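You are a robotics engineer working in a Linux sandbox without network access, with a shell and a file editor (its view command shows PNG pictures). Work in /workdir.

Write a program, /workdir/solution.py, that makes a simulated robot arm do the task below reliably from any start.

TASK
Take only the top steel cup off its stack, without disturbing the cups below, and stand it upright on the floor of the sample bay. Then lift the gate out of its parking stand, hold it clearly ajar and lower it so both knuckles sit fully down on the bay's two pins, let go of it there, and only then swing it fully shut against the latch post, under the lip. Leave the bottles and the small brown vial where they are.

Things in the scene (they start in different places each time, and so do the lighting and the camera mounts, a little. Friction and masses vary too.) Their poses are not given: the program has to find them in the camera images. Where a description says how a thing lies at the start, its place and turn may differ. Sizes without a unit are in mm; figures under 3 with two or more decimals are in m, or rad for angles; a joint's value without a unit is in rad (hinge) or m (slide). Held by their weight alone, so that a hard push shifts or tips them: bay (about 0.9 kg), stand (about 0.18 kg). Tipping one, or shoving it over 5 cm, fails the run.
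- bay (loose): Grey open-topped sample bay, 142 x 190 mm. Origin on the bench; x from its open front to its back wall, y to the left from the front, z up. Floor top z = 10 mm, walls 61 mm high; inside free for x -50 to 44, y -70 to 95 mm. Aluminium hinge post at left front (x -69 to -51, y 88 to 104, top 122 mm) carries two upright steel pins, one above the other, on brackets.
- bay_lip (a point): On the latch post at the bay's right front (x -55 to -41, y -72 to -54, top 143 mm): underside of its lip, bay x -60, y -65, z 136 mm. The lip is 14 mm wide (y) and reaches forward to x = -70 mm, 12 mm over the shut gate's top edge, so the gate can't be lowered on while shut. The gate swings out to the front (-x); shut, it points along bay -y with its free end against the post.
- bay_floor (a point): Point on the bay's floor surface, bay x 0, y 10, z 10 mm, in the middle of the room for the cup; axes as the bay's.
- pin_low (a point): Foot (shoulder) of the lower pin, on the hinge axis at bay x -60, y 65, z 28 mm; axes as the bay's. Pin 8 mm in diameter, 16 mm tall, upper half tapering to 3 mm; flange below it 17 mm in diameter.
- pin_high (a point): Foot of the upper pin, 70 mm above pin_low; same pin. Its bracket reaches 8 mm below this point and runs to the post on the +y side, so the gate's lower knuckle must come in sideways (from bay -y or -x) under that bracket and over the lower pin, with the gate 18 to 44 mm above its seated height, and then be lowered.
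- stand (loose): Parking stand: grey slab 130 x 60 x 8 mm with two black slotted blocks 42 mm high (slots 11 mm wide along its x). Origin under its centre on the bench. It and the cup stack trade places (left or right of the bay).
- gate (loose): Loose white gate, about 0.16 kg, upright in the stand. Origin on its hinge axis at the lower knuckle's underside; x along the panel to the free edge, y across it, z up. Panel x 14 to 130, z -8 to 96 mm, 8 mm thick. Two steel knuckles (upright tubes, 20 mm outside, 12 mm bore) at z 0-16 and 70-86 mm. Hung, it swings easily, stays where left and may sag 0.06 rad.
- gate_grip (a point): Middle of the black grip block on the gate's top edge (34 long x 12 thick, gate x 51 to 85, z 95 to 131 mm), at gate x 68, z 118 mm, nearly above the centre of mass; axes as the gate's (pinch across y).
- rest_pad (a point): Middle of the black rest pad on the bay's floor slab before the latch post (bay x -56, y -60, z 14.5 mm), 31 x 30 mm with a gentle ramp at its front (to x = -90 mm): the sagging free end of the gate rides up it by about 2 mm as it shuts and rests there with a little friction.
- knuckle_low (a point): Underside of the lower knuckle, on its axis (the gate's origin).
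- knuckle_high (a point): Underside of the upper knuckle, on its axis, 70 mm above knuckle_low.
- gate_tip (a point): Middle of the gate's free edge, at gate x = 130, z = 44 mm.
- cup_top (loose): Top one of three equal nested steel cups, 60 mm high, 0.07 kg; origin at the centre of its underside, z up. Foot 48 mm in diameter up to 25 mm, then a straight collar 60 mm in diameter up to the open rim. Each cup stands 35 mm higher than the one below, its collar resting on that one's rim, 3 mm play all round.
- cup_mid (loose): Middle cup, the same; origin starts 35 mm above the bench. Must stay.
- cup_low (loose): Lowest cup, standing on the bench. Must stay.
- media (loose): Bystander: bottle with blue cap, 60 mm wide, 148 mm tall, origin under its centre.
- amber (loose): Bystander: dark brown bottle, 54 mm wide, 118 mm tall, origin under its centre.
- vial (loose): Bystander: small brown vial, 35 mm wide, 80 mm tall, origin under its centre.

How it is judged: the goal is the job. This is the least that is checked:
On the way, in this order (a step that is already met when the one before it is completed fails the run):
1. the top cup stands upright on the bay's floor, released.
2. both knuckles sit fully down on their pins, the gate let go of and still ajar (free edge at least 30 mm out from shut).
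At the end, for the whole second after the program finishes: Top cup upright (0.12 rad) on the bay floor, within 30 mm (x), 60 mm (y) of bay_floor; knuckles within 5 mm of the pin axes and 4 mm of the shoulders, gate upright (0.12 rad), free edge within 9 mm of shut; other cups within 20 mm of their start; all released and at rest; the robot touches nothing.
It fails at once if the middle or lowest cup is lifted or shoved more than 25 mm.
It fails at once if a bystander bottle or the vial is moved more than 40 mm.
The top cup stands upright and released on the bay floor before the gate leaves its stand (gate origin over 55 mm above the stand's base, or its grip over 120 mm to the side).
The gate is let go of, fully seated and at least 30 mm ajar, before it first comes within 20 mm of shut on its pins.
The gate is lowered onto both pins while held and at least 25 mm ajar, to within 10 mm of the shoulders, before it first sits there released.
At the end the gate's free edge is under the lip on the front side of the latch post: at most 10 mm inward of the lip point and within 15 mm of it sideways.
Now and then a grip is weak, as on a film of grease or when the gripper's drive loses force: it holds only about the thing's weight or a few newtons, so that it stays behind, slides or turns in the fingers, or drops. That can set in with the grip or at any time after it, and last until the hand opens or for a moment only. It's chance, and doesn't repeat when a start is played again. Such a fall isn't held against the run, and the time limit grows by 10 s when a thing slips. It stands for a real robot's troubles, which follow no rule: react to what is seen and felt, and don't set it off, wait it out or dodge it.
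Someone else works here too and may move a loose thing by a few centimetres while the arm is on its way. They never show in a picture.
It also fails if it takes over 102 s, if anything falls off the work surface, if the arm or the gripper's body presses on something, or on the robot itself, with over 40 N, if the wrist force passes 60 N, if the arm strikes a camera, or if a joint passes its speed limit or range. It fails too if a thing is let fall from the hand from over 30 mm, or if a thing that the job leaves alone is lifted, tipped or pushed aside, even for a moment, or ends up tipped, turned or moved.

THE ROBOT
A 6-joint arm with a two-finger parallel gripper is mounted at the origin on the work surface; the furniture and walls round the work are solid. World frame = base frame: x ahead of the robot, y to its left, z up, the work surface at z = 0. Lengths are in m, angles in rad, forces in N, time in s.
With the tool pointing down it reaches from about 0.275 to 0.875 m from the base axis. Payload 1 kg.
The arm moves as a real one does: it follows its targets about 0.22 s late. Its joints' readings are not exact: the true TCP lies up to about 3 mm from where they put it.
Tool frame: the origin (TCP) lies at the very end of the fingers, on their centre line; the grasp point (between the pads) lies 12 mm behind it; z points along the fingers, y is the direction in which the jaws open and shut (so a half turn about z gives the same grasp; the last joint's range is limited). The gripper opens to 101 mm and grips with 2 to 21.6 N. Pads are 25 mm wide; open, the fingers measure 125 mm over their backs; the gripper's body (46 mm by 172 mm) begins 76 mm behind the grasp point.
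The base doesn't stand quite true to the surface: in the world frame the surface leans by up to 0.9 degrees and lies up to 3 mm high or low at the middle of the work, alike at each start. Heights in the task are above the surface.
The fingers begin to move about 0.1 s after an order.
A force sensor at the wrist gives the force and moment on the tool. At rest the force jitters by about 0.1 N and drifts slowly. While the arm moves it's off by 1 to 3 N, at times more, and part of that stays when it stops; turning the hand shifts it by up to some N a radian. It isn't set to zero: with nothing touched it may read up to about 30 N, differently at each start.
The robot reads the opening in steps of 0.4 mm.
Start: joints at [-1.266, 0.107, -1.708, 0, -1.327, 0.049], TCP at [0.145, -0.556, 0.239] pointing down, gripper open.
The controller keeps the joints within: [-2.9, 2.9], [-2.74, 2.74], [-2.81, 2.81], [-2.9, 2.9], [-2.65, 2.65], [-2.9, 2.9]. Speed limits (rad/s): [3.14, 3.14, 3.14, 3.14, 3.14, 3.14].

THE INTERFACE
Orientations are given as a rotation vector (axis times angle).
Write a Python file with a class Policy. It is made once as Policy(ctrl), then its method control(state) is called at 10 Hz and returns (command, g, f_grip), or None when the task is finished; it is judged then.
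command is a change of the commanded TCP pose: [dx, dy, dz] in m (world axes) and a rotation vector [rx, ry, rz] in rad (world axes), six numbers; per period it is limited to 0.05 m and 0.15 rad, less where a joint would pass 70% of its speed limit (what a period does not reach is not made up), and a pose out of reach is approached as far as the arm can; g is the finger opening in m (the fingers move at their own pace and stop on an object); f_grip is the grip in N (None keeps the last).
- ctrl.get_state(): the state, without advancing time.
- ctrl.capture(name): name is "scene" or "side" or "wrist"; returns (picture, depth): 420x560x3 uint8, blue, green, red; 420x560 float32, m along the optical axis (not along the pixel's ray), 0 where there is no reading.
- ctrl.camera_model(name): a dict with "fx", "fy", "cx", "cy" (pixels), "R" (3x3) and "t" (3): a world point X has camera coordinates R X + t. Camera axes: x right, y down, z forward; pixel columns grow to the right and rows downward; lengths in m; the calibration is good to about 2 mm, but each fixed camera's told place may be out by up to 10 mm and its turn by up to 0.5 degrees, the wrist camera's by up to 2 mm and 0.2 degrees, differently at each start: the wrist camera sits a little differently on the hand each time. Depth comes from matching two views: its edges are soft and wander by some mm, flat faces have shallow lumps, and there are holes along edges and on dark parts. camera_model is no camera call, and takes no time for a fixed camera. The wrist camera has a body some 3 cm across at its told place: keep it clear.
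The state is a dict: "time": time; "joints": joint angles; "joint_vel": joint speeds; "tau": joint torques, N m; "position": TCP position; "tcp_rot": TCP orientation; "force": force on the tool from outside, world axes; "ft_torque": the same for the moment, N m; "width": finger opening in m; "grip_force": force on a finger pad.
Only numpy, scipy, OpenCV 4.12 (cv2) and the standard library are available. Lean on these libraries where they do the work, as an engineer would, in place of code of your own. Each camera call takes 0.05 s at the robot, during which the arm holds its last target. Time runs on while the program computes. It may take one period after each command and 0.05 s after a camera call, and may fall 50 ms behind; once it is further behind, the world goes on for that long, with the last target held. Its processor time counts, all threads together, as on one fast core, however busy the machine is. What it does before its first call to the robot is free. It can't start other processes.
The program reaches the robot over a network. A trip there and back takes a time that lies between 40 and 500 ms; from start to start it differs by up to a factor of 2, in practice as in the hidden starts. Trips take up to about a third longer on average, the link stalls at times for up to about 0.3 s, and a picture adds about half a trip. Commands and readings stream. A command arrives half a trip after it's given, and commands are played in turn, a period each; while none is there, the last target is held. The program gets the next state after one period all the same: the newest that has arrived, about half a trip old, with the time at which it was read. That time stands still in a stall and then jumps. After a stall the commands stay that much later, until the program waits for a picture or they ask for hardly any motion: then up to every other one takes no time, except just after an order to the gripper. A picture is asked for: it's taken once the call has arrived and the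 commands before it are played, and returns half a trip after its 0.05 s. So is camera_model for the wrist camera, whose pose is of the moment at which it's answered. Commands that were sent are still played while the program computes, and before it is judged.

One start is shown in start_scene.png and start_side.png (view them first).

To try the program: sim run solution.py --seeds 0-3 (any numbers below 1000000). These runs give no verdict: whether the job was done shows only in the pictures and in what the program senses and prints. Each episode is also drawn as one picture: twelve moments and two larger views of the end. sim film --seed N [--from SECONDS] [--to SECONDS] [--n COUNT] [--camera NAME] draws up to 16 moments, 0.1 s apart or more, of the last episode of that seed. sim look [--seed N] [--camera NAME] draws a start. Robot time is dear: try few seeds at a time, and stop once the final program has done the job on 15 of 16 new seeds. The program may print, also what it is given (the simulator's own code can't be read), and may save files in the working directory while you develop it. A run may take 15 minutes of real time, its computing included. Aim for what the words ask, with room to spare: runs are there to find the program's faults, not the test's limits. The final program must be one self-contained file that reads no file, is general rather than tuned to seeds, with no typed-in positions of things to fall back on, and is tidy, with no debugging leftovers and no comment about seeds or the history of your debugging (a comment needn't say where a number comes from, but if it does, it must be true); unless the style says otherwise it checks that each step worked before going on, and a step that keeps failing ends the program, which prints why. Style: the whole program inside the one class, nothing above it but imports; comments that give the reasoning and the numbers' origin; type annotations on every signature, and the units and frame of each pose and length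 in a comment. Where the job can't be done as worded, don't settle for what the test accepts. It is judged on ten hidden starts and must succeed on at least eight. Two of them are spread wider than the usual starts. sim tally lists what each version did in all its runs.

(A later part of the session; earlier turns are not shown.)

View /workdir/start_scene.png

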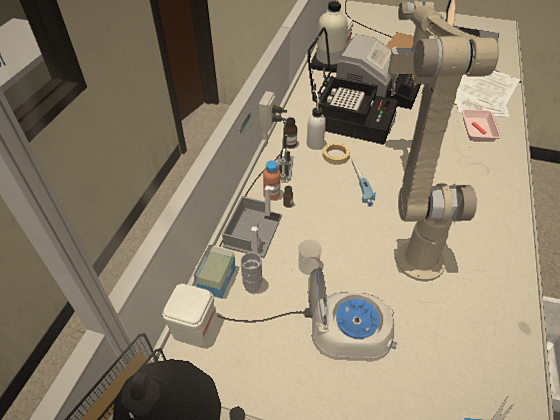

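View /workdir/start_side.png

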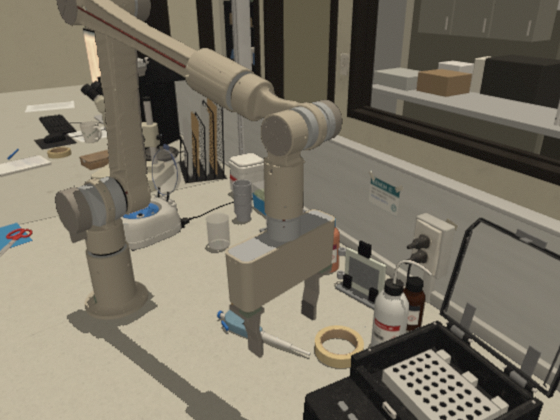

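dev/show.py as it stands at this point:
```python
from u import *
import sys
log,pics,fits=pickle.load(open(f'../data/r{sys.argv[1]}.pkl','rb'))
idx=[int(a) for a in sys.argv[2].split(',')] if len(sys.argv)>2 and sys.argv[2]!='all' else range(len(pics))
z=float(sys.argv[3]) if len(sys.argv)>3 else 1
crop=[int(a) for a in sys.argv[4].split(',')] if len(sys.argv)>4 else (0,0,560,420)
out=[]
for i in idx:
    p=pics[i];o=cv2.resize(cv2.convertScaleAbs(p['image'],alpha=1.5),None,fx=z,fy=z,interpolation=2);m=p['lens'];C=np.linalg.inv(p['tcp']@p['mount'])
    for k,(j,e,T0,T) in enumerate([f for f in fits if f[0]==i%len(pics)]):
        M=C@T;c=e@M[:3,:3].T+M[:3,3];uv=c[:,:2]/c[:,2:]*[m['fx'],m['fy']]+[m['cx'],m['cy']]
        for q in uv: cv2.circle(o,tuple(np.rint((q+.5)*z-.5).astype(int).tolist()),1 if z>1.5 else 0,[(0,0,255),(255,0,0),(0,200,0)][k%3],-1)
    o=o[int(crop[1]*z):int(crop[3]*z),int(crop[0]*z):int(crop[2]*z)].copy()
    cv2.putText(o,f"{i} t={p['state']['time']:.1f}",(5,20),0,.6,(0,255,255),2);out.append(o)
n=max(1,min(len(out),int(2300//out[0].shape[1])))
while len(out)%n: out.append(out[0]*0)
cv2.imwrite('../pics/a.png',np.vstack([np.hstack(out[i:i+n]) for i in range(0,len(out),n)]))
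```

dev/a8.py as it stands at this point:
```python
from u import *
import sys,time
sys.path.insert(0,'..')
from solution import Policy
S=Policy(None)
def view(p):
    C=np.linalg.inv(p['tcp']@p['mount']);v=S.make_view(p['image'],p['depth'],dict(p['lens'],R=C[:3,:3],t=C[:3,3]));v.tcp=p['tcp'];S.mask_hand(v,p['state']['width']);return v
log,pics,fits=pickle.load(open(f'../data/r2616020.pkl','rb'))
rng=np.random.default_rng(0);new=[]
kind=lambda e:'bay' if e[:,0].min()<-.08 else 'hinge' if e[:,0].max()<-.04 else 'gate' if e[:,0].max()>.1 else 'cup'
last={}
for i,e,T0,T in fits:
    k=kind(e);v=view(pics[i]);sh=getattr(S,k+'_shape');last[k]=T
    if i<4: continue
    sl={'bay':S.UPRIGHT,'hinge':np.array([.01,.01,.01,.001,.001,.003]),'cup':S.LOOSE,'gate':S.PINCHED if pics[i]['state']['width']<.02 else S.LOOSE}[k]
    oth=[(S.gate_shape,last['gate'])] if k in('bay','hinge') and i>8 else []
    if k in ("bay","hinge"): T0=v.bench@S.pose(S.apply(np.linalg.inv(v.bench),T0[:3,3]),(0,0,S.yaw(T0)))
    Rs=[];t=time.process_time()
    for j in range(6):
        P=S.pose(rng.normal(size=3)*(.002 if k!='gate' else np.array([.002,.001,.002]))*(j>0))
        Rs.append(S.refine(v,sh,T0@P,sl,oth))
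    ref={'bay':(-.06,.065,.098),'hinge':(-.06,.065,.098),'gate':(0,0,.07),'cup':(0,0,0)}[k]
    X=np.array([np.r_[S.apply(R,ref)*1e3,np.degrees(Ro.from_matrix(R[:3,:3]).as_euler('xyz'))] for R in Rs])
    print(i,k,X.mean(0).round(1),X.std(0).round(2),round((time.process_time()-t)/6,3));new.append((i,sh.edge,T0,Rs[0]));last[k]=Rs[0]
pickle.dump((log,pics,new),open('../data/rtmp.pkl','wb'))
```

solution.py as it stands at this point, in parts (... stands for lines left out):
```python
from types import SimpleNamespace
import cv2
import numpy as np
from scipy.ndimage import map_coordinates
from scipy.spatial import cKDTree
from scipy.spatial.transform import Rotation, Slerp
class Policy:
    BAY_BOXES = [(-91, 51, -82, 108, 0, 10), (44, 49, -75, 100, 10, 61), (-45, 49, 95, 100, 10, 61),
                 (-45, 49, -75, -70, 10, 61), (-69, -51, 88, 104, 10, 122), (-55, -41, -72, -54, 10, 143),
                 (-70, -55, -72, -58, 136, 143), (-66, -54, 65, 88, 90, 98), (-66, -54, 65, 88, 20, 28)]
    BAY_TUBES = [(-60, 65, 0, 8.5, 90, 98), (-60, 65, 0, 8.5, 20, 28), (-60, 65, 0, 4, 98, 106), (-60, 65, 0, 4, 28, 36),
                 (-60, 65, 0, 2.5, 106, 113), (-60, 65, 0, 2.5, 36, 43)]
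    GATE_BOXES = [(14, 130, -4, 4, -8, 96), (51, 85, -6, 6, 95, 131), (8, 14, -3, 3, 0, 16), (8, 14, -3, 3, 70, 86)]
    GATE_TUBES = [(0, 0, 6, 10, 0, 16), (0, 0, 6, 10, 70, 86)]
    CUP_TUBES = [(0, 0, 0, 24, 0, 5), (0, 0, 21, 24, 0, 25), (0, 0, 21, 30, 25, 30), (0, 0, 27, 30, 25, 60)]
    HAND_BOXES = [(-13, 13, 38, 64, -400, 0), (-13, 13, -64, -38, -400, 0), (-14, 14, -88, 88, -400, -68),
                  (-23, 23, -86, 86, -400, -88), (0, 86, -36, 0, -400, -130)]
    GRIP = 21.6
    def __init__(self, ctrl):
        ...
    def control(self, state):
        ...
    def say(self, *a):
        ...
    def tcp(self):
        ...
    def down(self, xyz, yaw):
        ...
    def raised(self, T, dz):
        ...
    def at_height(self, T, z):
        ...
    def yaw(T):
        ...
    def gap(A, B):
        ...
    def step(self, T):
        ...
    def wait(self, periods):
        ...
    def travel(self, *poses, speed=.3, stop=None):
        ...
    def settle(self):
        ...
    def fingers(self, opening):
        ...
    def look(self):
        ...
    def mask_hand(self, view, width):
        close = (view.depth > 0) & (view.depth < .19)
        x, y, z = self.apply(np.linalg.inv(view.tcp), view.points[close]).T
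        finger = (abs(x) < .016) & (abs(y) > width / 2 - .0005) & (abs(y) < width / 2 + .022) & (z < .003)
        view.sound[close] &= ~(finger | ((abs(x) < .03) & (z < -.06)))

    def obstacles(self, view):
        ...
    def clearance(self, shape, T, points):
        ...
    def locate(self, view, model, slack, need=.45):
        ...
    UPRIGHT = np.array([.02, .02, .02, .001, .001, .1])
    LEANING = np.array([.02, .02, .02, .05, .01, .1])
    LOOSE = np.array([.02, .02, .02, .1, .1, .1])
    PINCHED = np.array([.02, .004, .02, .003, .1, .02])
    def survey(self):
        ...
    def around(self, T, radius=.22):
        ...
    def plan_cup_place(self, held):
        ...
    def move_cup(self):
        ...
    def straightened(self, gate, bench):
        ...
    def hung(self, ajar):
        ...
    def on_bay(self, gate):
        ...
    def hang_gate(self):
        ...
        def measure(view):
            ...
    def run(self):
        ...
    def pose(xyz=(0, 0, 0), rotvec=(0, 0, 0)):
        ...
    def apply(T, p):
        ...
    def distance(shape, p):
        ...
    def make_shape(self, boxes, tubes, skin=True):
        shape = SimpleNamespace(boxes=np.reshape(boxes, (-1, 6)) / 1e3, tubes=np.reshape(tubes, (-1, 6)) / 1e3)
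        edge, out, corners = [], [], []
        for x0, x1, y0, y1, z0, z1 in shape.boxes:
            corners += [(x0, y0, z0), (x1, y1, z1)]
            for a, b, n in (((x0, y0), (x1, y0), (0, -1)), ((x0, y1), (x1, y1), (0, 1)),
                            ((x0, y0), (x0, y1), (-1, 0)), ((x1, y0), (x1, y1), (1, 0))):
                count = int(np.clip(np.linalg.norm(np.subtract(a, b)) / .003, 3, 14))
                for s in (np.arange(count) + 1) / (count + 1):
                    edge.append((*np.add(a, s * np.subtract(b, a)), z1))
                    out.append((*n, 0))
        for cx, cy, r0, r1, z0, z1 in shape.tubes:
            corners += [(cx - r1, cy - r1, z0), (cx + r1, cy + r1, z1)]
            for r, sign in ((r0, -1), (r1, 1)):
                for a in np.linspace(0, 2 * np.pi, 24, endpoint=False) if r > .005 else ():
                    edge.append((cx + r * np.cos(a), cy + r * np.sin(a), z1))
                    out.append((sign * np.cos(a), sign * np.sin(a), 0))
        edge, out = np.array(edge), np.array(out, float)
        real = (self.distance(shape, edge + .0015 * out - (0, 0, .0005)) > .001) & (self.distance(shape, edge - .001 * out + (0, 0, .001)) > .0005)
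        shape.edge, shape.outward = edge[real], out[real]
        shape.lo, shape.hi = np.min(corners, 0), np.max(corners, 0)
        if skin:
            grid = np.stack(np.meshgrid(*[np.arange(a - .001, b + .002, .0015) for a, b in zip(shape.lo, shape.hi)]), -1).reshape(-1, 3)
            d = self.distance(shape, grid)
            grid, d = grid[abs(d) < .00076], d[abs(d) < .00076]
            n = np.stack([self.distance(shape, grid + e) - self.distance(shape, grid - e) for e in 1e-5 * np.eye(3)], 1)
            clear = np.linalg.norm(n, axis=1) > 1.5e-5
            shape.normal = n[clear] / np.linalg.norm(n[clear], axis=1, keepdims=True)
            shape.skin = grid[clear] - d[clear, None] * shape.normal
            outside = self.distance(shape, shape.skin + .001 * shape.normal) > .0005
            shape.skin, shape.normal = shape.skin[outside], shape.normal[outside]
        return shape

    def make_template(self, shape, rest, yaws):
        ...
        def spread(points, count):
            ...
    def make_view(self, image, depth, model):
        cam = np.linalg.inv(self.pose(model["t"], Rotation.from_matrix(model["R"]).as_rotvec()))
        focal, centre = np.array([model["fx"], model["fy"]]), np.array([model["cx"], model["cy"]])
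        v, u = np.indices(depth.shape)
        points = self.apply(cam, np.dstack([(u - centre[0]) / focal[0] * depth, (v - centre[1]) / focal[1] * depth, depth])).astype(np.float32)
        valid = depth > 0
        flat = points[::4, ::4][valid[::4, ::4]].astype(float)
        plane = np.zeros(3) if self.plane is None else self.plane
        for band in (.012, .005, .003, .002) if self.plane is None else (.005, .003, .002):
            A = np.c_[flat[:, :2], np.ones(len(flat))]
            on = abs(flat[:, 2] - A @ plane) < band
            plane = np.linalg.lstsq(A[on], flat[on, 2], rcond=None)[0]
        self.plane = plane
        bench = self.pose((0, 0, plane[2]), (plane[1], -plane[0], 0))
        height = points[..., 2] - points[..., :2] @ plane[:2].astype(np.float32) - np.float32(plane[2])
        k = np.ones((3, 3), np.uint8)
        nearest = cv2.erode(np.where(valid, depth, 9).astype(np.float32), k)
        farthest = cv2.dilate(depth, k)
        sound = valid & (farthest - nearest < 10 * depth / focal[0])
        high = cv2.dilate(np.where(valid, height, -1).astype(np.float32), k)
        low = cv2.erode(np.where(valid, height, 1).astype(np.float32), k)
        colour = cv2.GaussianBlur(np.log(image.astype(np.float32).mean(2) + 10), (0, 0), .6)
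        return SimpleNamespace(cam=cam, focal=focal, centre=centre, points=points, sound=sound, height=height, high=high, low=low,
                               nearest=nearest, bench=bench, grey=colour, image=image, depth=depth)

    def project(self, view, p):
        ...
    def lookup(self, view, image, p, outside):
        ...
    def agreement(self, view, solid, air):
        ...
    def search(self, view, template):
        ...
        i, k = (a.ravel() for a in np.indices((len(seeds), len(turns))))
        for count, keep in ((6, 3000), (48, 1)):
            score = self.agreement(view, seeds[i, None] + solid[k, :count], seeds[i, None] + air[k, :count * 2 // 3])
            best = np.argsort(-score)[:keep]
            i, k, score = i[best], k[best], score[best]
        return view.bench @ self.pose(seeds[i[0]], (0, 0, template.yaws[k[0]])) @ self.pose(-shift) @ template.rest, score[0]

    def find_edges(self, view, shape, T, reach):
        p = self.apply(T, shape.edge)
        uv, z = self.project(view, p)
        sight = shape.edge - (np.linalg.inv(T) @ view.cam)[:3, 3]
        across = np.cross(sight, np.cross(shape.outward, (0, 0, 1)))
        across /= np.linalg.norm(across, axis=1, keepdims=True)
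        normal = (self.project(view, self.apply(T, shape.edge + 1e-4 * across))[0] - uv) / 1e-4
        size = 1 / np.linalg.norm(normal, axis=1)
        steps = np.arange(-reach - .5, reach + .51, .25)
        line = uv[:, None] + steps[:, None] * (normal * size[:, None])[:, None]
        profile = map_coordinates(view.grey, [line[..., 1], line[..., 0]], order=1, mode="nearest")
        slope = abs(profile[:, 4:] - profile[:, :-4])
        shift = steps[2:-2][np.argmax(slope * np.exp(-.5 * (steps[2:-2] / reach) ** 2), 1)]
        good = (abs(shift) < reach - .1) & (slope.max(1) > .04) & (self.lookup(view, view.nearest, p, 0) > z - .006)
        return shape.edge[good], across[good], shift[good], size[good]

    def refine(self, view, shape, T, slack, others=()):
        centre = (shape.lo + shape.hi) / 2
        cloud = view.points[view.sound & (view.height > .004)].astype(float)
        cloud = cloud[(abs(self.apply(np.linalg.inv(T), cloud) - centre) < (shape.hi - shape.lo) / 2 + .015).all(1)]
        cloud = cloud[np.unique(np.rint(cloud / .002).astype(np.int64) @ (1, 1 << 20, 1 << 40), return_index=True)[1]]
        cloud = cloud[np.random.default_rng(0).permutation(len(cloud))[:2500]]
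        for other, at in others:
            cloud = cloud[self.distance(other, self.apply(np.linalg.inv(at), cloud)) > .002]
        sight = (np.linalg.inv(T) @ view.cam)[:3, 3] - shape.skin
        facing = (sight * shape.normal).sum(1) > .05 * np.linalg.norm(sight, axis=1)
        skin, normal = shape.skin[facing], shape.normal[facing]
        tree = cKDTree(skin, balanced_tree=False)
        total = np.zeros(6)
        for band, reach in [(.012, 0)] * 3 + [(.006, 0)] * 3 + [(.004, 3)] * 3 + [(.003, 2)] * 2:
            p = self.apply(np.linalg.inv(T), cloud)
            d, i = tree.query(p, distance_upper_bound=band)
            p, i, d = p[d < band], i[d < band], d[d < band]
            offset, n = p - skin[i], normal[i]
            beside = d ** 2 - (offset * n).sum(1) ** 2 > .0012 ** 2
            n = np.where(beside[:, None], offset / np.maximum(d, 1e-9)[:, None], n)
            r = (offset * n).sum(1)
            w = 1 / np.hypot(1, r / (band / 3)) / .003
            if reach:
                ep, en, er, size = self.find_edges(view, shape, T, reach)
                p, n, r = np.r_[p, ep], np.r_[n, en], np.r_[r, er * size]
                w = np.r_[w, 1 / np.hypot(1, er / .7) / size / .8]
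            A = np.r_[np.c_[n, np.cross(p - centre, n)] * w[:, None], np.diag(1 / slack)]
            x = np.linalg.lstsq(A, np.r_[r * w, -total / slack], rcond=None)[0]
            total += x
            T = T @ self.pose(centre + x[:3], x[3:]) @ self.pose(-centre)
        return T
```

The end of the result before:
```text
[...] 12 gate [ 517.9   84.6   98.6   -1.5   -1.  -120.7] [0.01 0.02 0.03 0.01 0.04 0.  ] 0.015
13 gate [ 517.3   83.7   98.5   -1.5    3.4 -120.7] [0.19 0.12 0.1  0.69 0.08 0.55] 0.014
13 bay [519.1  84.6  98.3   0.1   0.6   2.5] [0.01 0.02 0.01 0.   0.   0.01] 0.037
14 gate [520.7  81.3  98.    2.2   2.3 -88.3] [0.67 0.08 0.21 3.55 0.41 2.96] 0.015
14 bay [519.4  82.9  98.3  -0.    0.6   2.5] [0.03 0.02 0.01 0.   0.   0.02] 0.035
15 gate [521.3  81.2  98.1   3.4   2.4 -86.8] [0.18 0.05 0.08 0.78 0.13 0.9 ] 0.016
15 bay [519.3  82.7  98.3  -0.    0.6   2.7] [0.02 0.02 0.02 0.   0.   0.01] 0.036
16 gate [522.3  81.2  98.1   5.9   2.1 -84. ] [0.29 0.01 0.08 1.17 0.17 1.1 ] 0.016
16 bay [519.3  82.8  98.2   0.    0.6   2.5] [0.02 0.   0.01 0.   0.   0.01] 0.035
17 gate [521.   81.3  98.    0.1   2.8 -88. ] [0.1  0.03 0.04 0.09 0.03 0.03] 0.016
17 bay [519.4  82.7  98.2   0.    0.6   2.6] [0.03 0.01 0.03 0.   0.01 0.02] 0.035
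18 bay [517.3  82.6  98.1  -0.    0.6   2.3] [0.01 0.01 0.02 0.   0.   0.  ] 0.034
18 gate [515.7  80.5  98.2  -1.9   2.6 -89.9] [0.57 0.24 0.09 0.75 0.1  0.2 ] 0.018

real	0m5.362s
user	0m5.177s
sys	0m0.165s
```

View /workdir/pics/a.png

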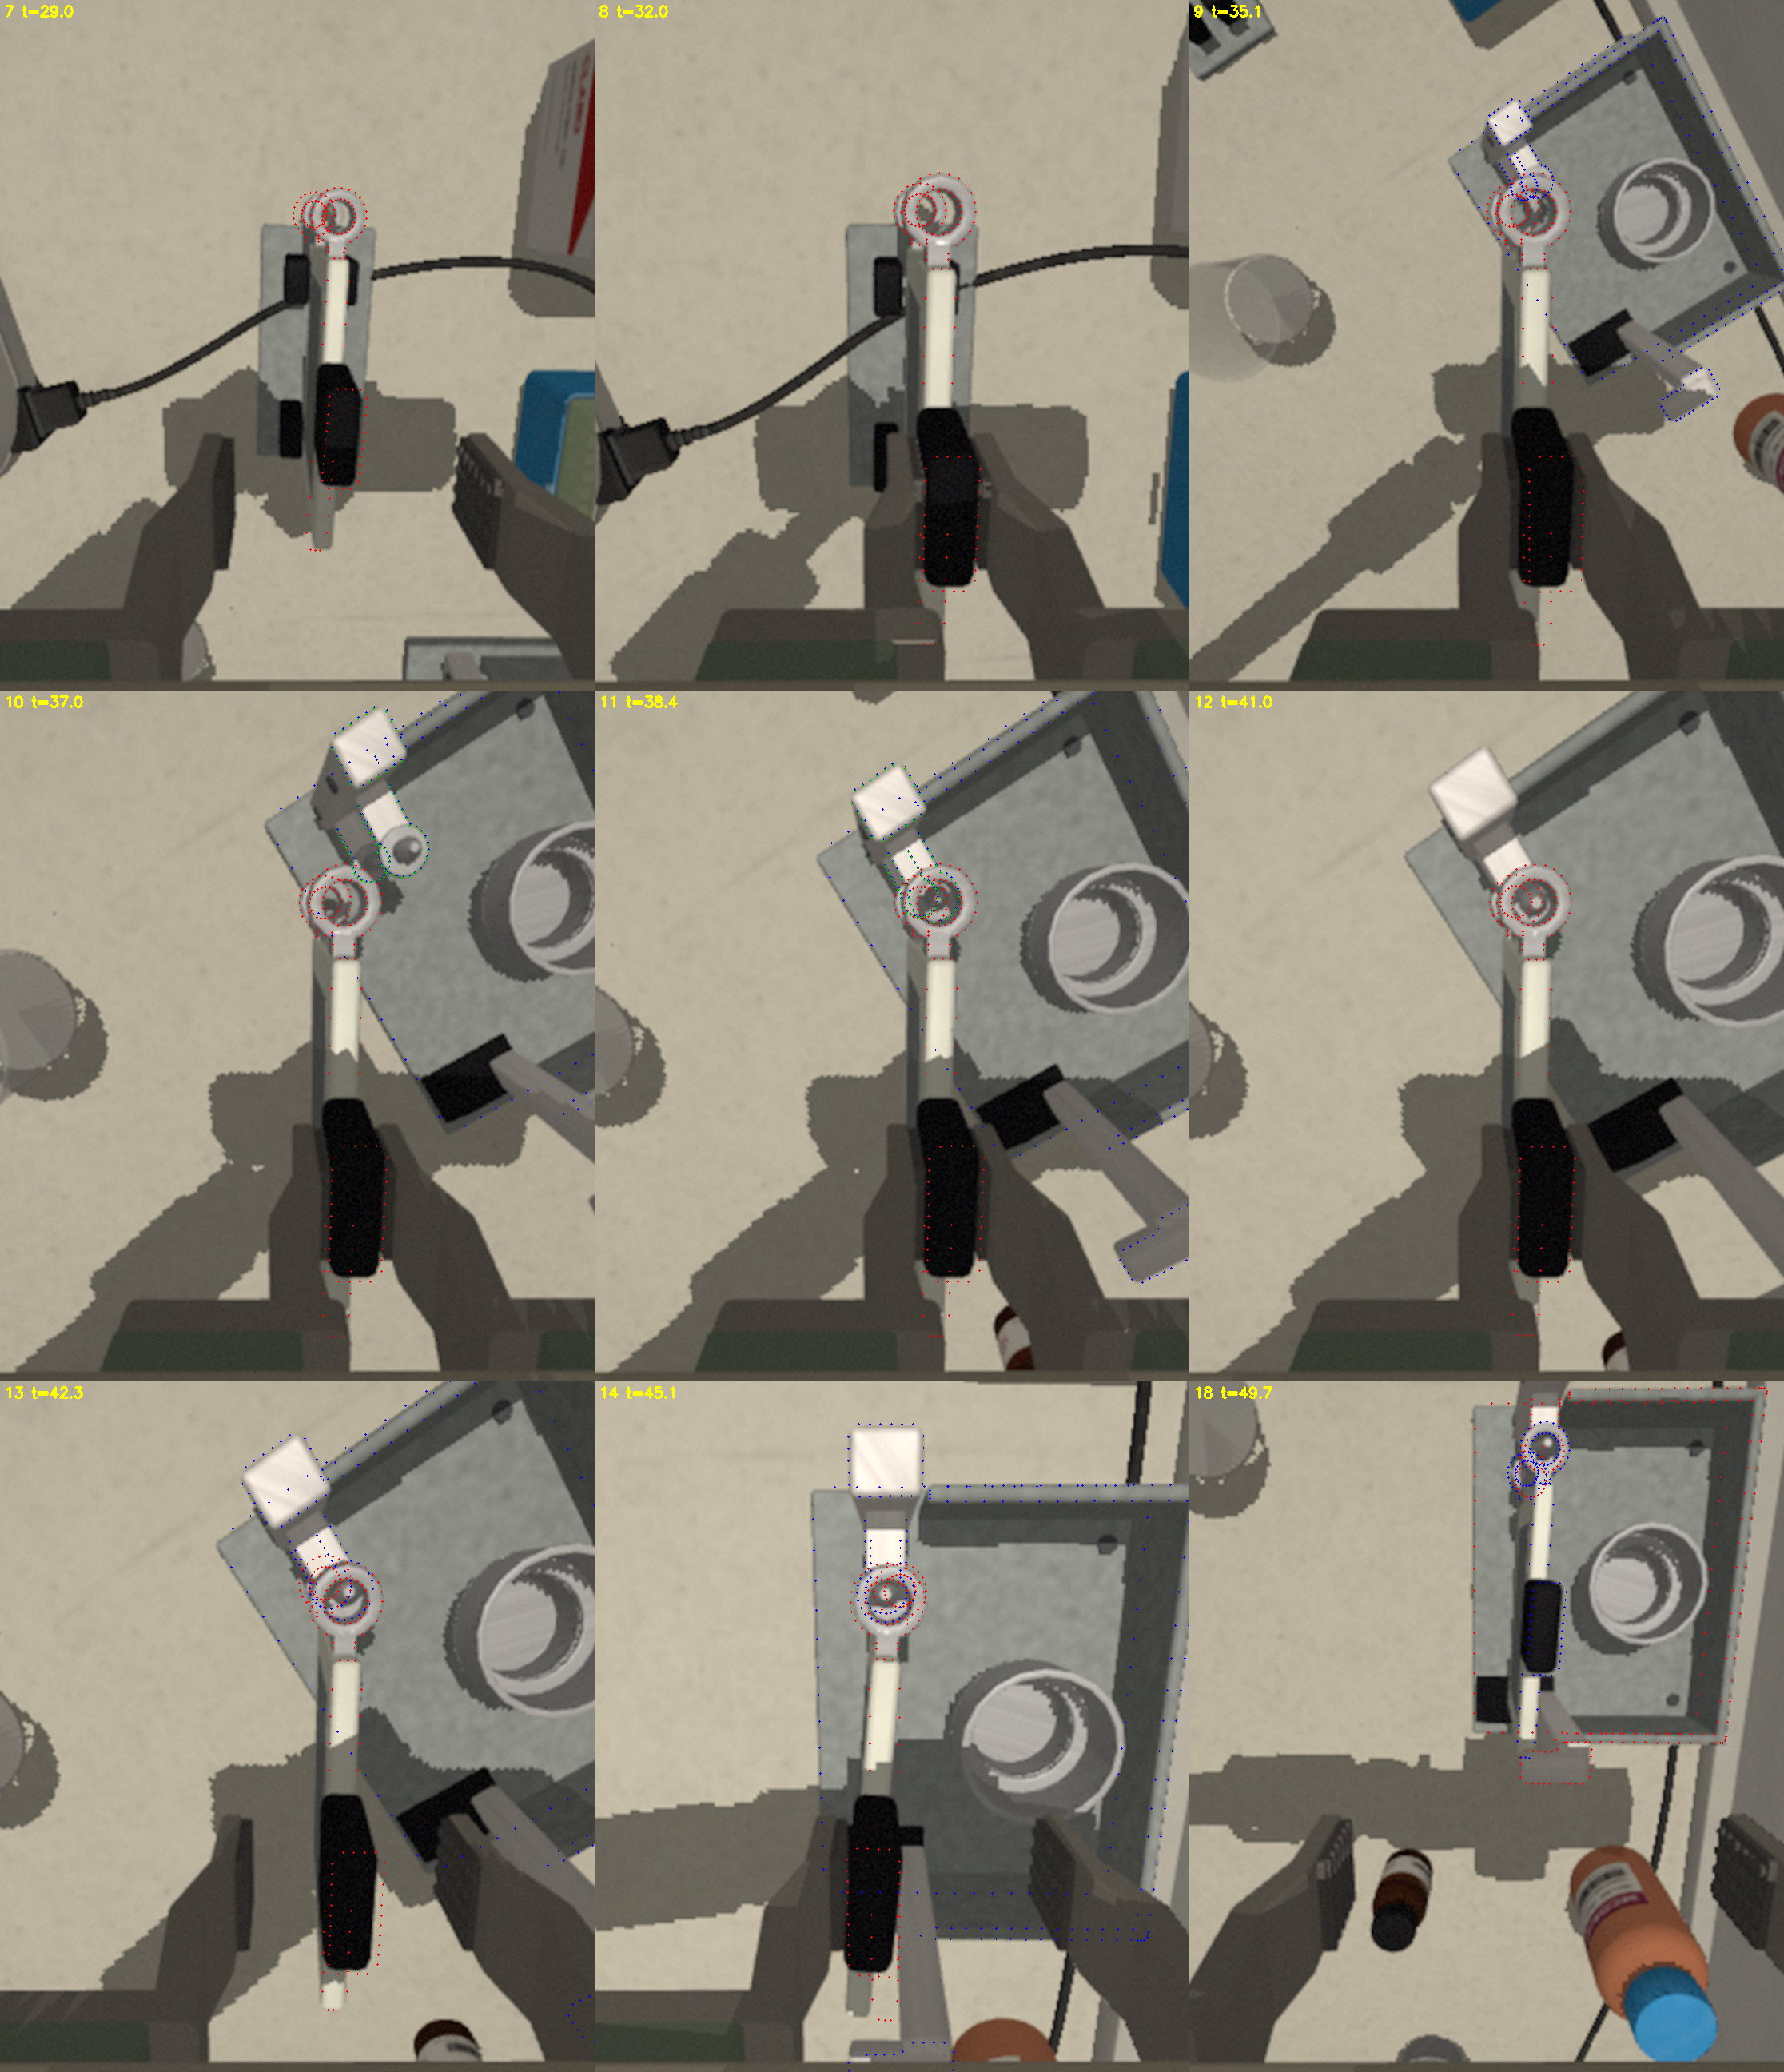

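```bash
cd /workdir; python3 - <<'E'
s=open('solution.py').read()
s=s.replace("> .05 * np.linalg.norm(sight","> .25 * np.linalg.norm(sight")
s=s.replace("/ .003, 3, 14))","/ .002, 3, 50 if x1 - x0 > 10 * (y1 - y0) and z1 > .09 else 16))")
s=s.replace("(abs(y) > width / 2 - .0005)","(abs(y) > width / 2 - .003)").replace("(abs(x) < .016)","(abs(x) < .018)")
open('solution.py','w').write(s)
E
cd dev; sed -i "s/and i>8 else \[\]/and i>8 else [(S.bay_shape,last['bay'])] if k=='gate' and i>9 else []/" a8.py; OMP_NUM_THREADS=1 python3 a8.py | grep gate;python3 show.py tmp 7,9,10,13,14,16,17,18 3.2 230,60,400,380
```

View /workdir/pics/a.png

```text
7 gate [425.9 389.5  87.3   0.2  -0.1 -89.1] [0.19 0.22 0.06 0.49 0.17 1.23] 0.014
8 gate [420.  390.2 102.4  -0.4   0.1 -92.3] [0.06 0.02 0.08 0.01 0.07 0.04] 0.012
9 gate [ 496.    83.5  244.3   -0.1   -0.2 -121.7] [0.31 0.3  0.13 0.1  0.13 0.18] 0.012
10 gate [ 491.4   84.1  128.2   -0.3   -1.  -121.1] [0.04 0.05 0.03 0.01 0.02 0.01] 0.013
11 gate [ 517.9   85.5  127.3   -0.3   -0.3 -120.1] [0.52 0.53 0.1  0.04 0.11 0.78] 0.013
12 gate [ 518.    84.5   98.5   -1.5   -1.1 -120.9] [0.1  0.01 0.01 0.01 0.04 0.02] 0.013
13 gate [ 518.    83.3   98.4    1.7    3.3 -120. ] [0.1  0.06 0.09 0.71 0.13 0.62] 0.015
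14 gate [519.   81.5  97.9  -3.5   2.4 -90.5] [0.73 0.36 0.34 1.97 0.41 1.29] 0.014
15 gate [520.   81.3  98.1  -3.    2.8 -90.7] [0.34 0.06 0.09 1.15 0.12 1.27] 0.014
16 gate [519.5  81.1  98.   -3.4   2.5 -88.4] [0.18 0.12 0.19 1.08 0.28 1.25] 0.014
17 gate [519.4  81.3  98.1  -3.2   2.8 -87.7] [0.7  0.15 0.1  1.98 0.06 0.41] 0.013
18 gate [516.3  80.9  97.8   0.1   2.4 -89.8] [0.03 0.11 0.02 0.06 0.01 0.01] 0.014
```

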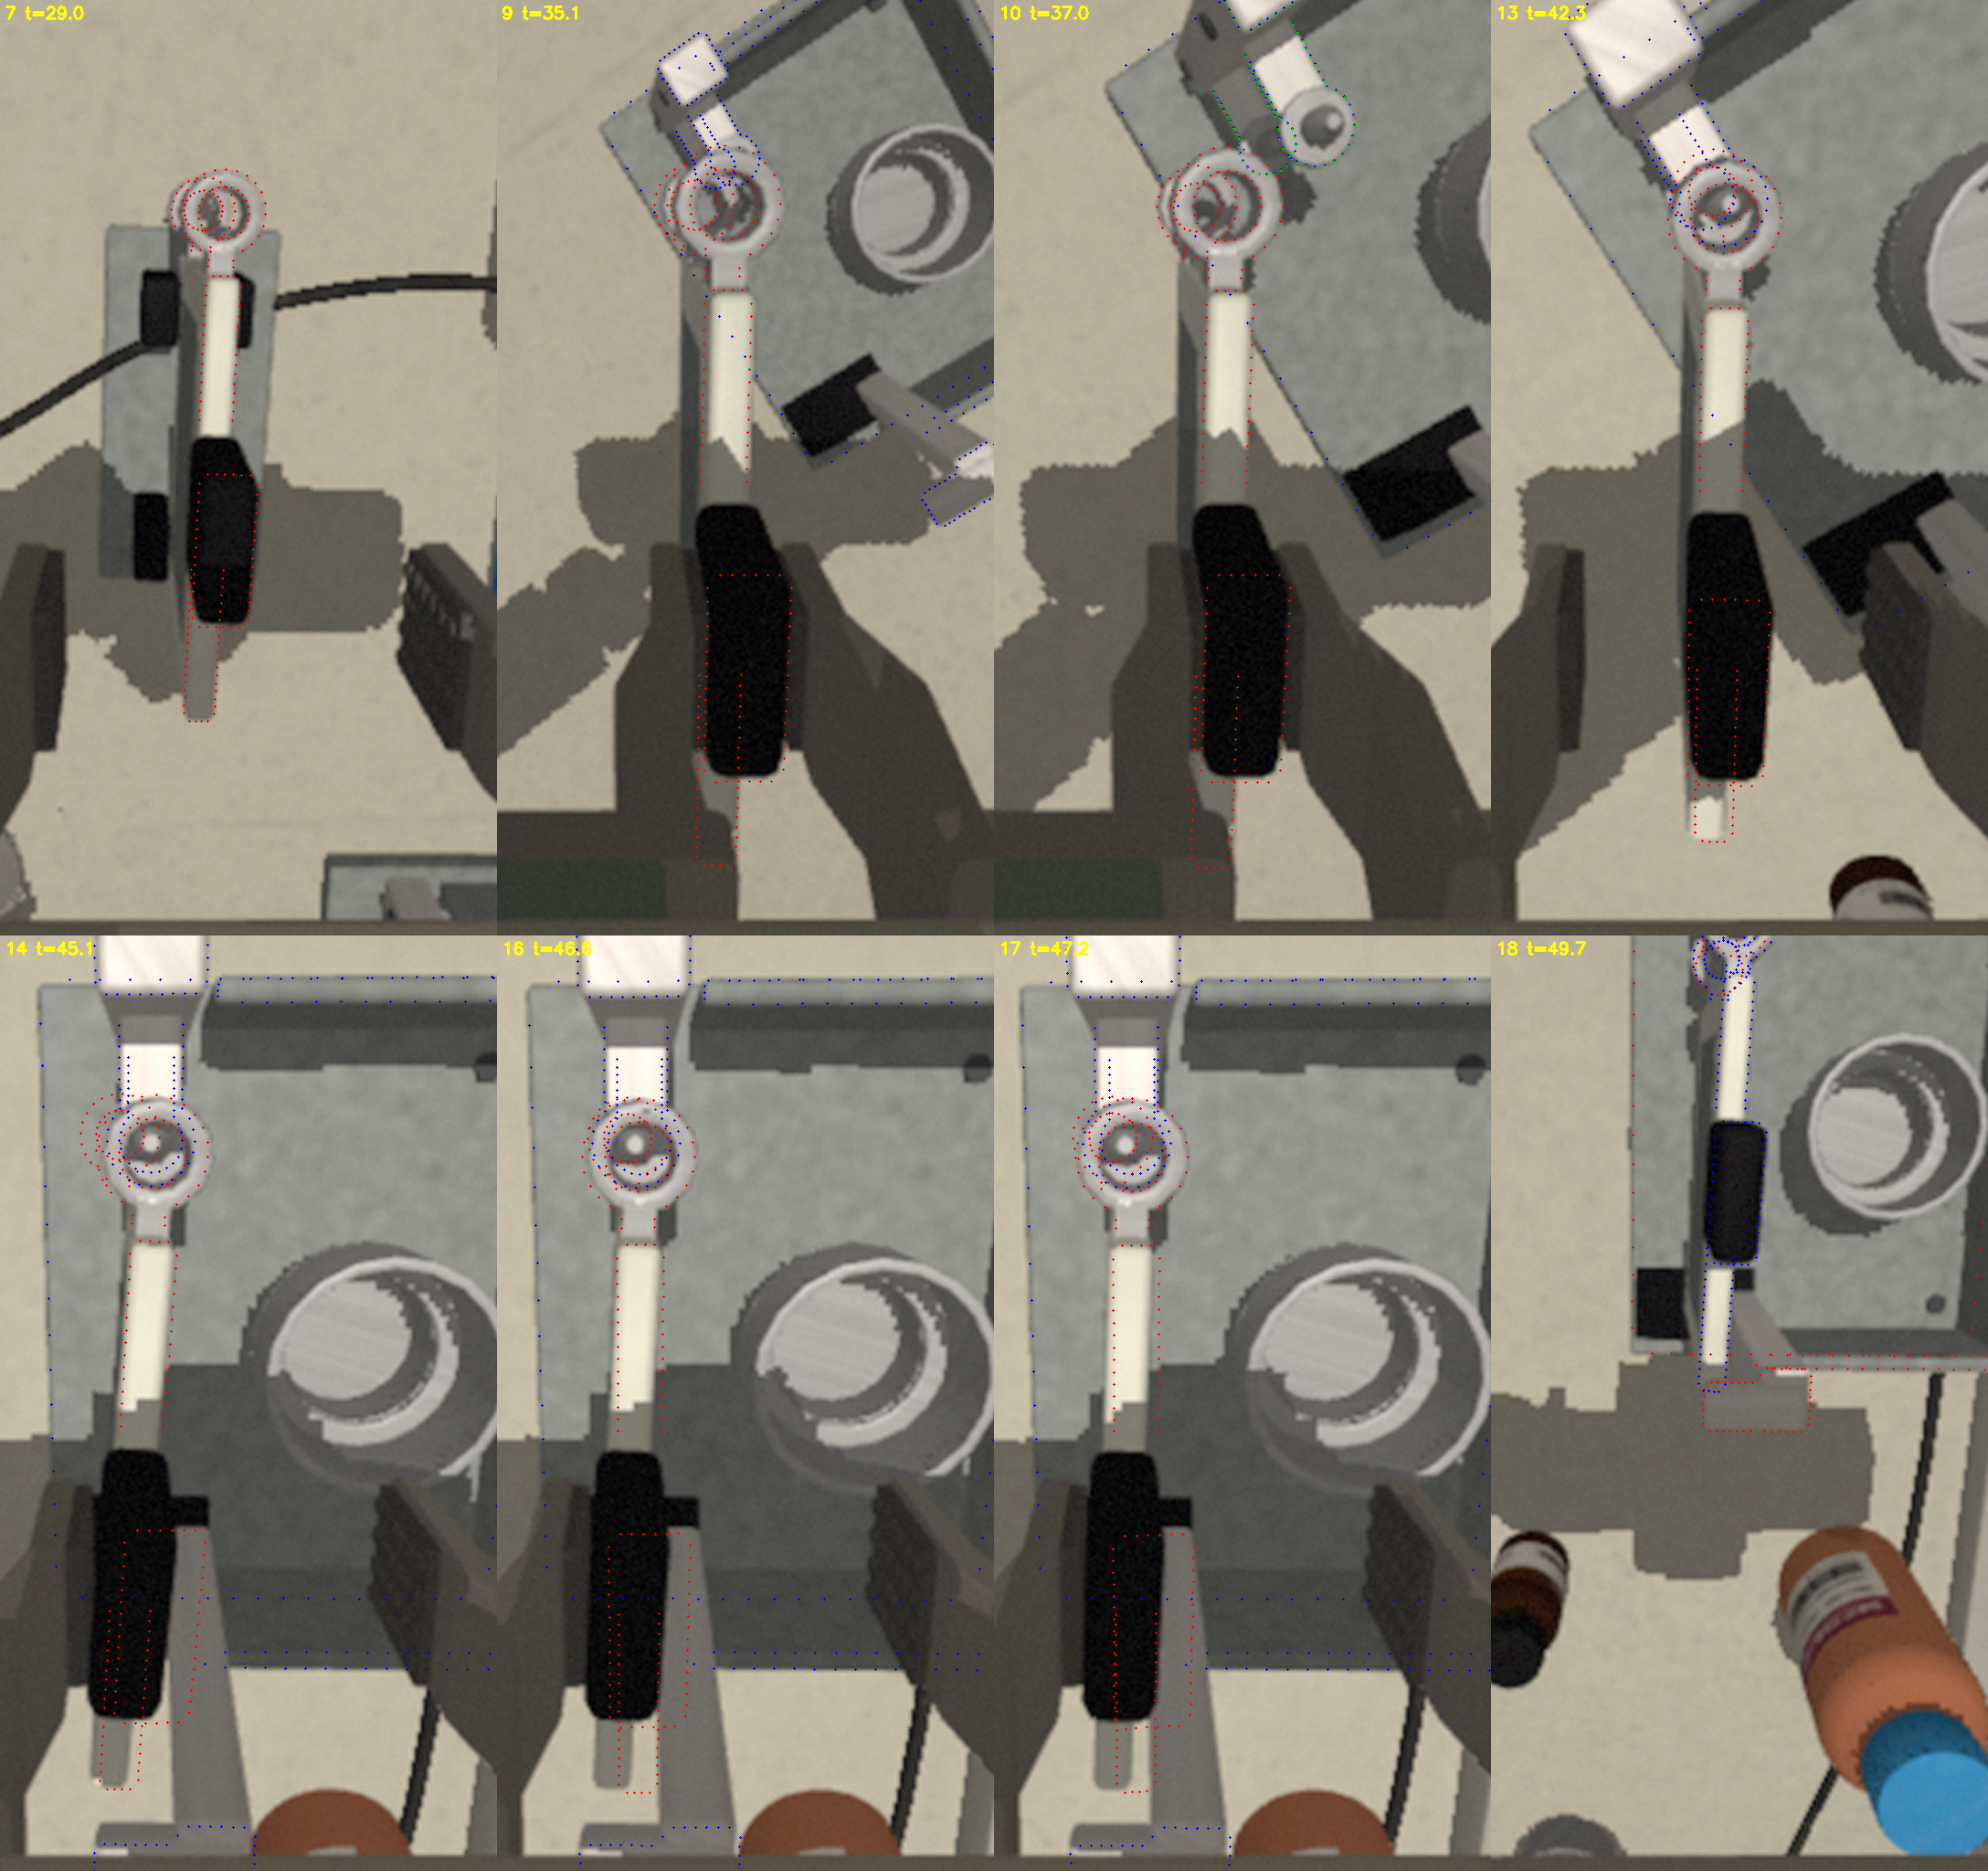

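```bash
cd /workdir; python3 - <<'E'
s=open('solution.py').read()
a=s.index('    def find_edges(');b=s.index('    def refine(')
s=s[:a]+'''    def find_edges(self, view, shape, T, reach, in_depth):
        p = self.apply(T, shape.edge)
        uv, z = self.project(view, p)
        sight = shape.edge - (np.linalg.inv(T) @ view.cam)[:3, 3]
        across = np.cross(sight, np.cross(shape.outward, (0, 0, 1)))
        across /= np.linalg.norm(across, axis=1, keepdims=True)
        normal = (self.project(view, self.apply(T, shape.edge + 1e-4 * across))[0] - uv) / 1e-4
        size = 1 / np.linalg.norm(normal, axis=1)
        steps = np.arange(-reach, reach + .01, 1 if in_depth else .25)
        u, v = (uv[:, None] + steps[:, None] * (normal * size[:, None])[:, None]).transpose(2, 0, 1)
        if in_depth:
            behind = map_coordinates(view.filled, [v, u], order=0) - z[:, None]
            strength = ((behind[:, 1:] > .005) & (abs(behind[:, :-1]) <= .005)).astype(float)
            steps = steps[:-1]
        else:
            profile = map_coordinates(view.grey, [v, u], order=1, mode="nearest")
            strength = abs(profile[:, 4:] - profile[:, :-4]) * (self.lookup(view, view.nearest, p, 0) > z - .006)[:, None]
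            steps = steps[2:-2]
        shift = steps[np.argmax(strength * np.exp(-.5 * (steps / reach) ** 2), 1)]
        good = (abs(shift) < steps[-1]) & (strength.max(1) > .04)
        return shape.edge[good], across[good], shift[good], size[good]

'''+s[b:]
s=s.replace('''[(.012, 0)] * 3 + [(.006, 0)] * 3 + [(.004, 3)] * 3 + [(.003, 2)] * 2:''','''[(.012, 16)] * 3 + [(.006, 8)] * 3 + [(.004, 3.5)] * 3 + [(.003, 2.5)] * 2:''')
s=s.replace('''            if reach:
                ep, en, er, size = self.find_edges(view, shape, T, reach)
                p, n, r = np.r_[p, ep], np.r_[n, en], np.r_[r, er * size]
                w = np.r_[w, 1 / np.hypot(1, er / .7) / size / .8]
''','''            ep, en, er, size = self.find_edges(view, shape, T, reach, reach > 4)
            p, n, r = np.r_[p, ep], np.r_[n, en], np.r_[r, er * size]
            w = np.r_[w, 1 / np.hypot(reach / 4, er) / size]
''')
s=s.replace("nearest=nearest,","nearest=nearest, filled=np.where(valid, depth, cv2.erode(nearest, k)),")
open('solution.py','w').write(s)
E
cd dev; python3 -c "
import numpy as np
print(np.cross([0,0,-1],np.cross([1,0,0],[0,0,1])))"; OMP_NUM_THREADS=1 python3 a8.py
```

```text
[-1  0  0]
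4 cup [ 466.6 -330.8   82.5    0.5   -0.1  149.7] [0.04 0.1  0.01 0.08 0.14 1.44] 0.026
5 bay [524.5  83.8  97.8  -0.2   0.3   1.3] [0.03 0.02 0.02 0.   0.   0.02] 0.037
5 cup [577.2  32.8 174.2   0.5   0.2  71.1] [0.02 0.07 0.02 0.05 0.06 1.16] 0.026
6 cup [582.   28.4   9.3   0.6   1.   49.9] [0.09 0.12 0.03 0.12 0.15 0.9 ] 0.019
7 gate [425.7 389.7  87.2   0.   -0.  -89.9] [0.02 0.04 0.02 0.04 0.03 0.  ] 0.014
8 gate [419.9 390.2 102.3  -0.3   0.  -92.2] [0.03 0.01 0.01 0.01 0.01 0.02] 0.014
9 gate [ 496.5   83.   244.2    0.1   -0.2 -122. ] [0.02 0.01 0.02 0.02 0.01 0.03] 0.013
9 bay [520.3  85.3  98.2  -0.    0.5   1.4] [0.01 0.01 0.02 0.   0.   0.01] 0.037
10 gate [ 491.4   84.1  128.1   -0.2   -1.  -121.1] [0.01 0.03 0.03 0.02 0.03 0.02] 0.013
10 bay [520.9  86.2  97.5   0.    0.5   1.3] [0.01 0.01 0.02 0.   0.   0.01] 0.037
10 hinge [520.9  85.9  97.1   0.1   0.6   1.4] [0.   0.01 0.   0.   0.   0.  ] 0.012
11 gate [ 518.2   85.3  127.2   -0.2   -0.2 -120.7] [0.01 0.01 0.03 0.01 0.02 0.01] 0.014
11 bay [521.4  85.7  98.1   0.1   0.5   1.3] [0.01 0.01 0.02 0.   0.   0.  ] 0.037
11 hinge [521.3  85.3  97.7   0.1   0.6   1.2] [0.01 0.04 0.   0.   0.   0.  ] 0.012
12 gate [ 517.9   84.5   98.4   -1.5   -1.2 -120.8] [0.25 0.08 0.09 0.06 0.06 0.14] 0.015
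13 gate [ 518.    83.4   98.5    0.4    3.6 -121.1] [0.01 0.01 0.01 0.02 0.01 0.02] 0.016
13 bay [519.1  84.6  98.4   0.1   0.6   2.5] [0.02 0.01 0.01 0.   0.   0.01] 0.045
14 gate [519.9  81.3  97.8  -2.3   2.7 -92. ] [0.06 0.02 0.03 0.04 0.02 0.02] 0.016
14 bay [519.3  82.9  98.4  -0.    0.6   2.5] [0.03 0.01 0.01 0.   0.   0.01] 0.041
15 gate [520.1  81.3  97.9  -1.8   2.8 -90.8] [0.07 0.04 0.11 0.68 0.11 0.68] 0.016
15 bay [519.2  82.7  98.3  -0.    0.6   2.6] [0.01 0.01 0.02 0.   0.   0.01] 0.042
16 gate [520.   81.2  98.1  -2.5   2.9 -90.4] [0.05 0.   0.05 0.04 0.03 0.04] 0.016
16 bay [519.4  82.7  98.2  -0.    0.6   2.6] [0.02 0.01 0.03 0.   0.   0.01] 0.042
17 gate [520.2  81.3  97.9  -2.4   2.8 -89.6] [0.04 0.01 0.03 0.04 0.02 0.01] 0.016
17 bay [519.3  82.7  98.2   0.    0.6   2.6] [0.01 0.   0.02 0.   0.   0.01] 0.041
18 bay [517.4  82.6  98.1  -0.    0.6   2.2] [0.01 0.   0.02 0.   0.   0.  ] 0.039
18 gate [516.4  80.9  97.8   0.2   2.3 -89.8] [0.11 0.14 0.06 0.19 0.05 0.01] 0.015
```

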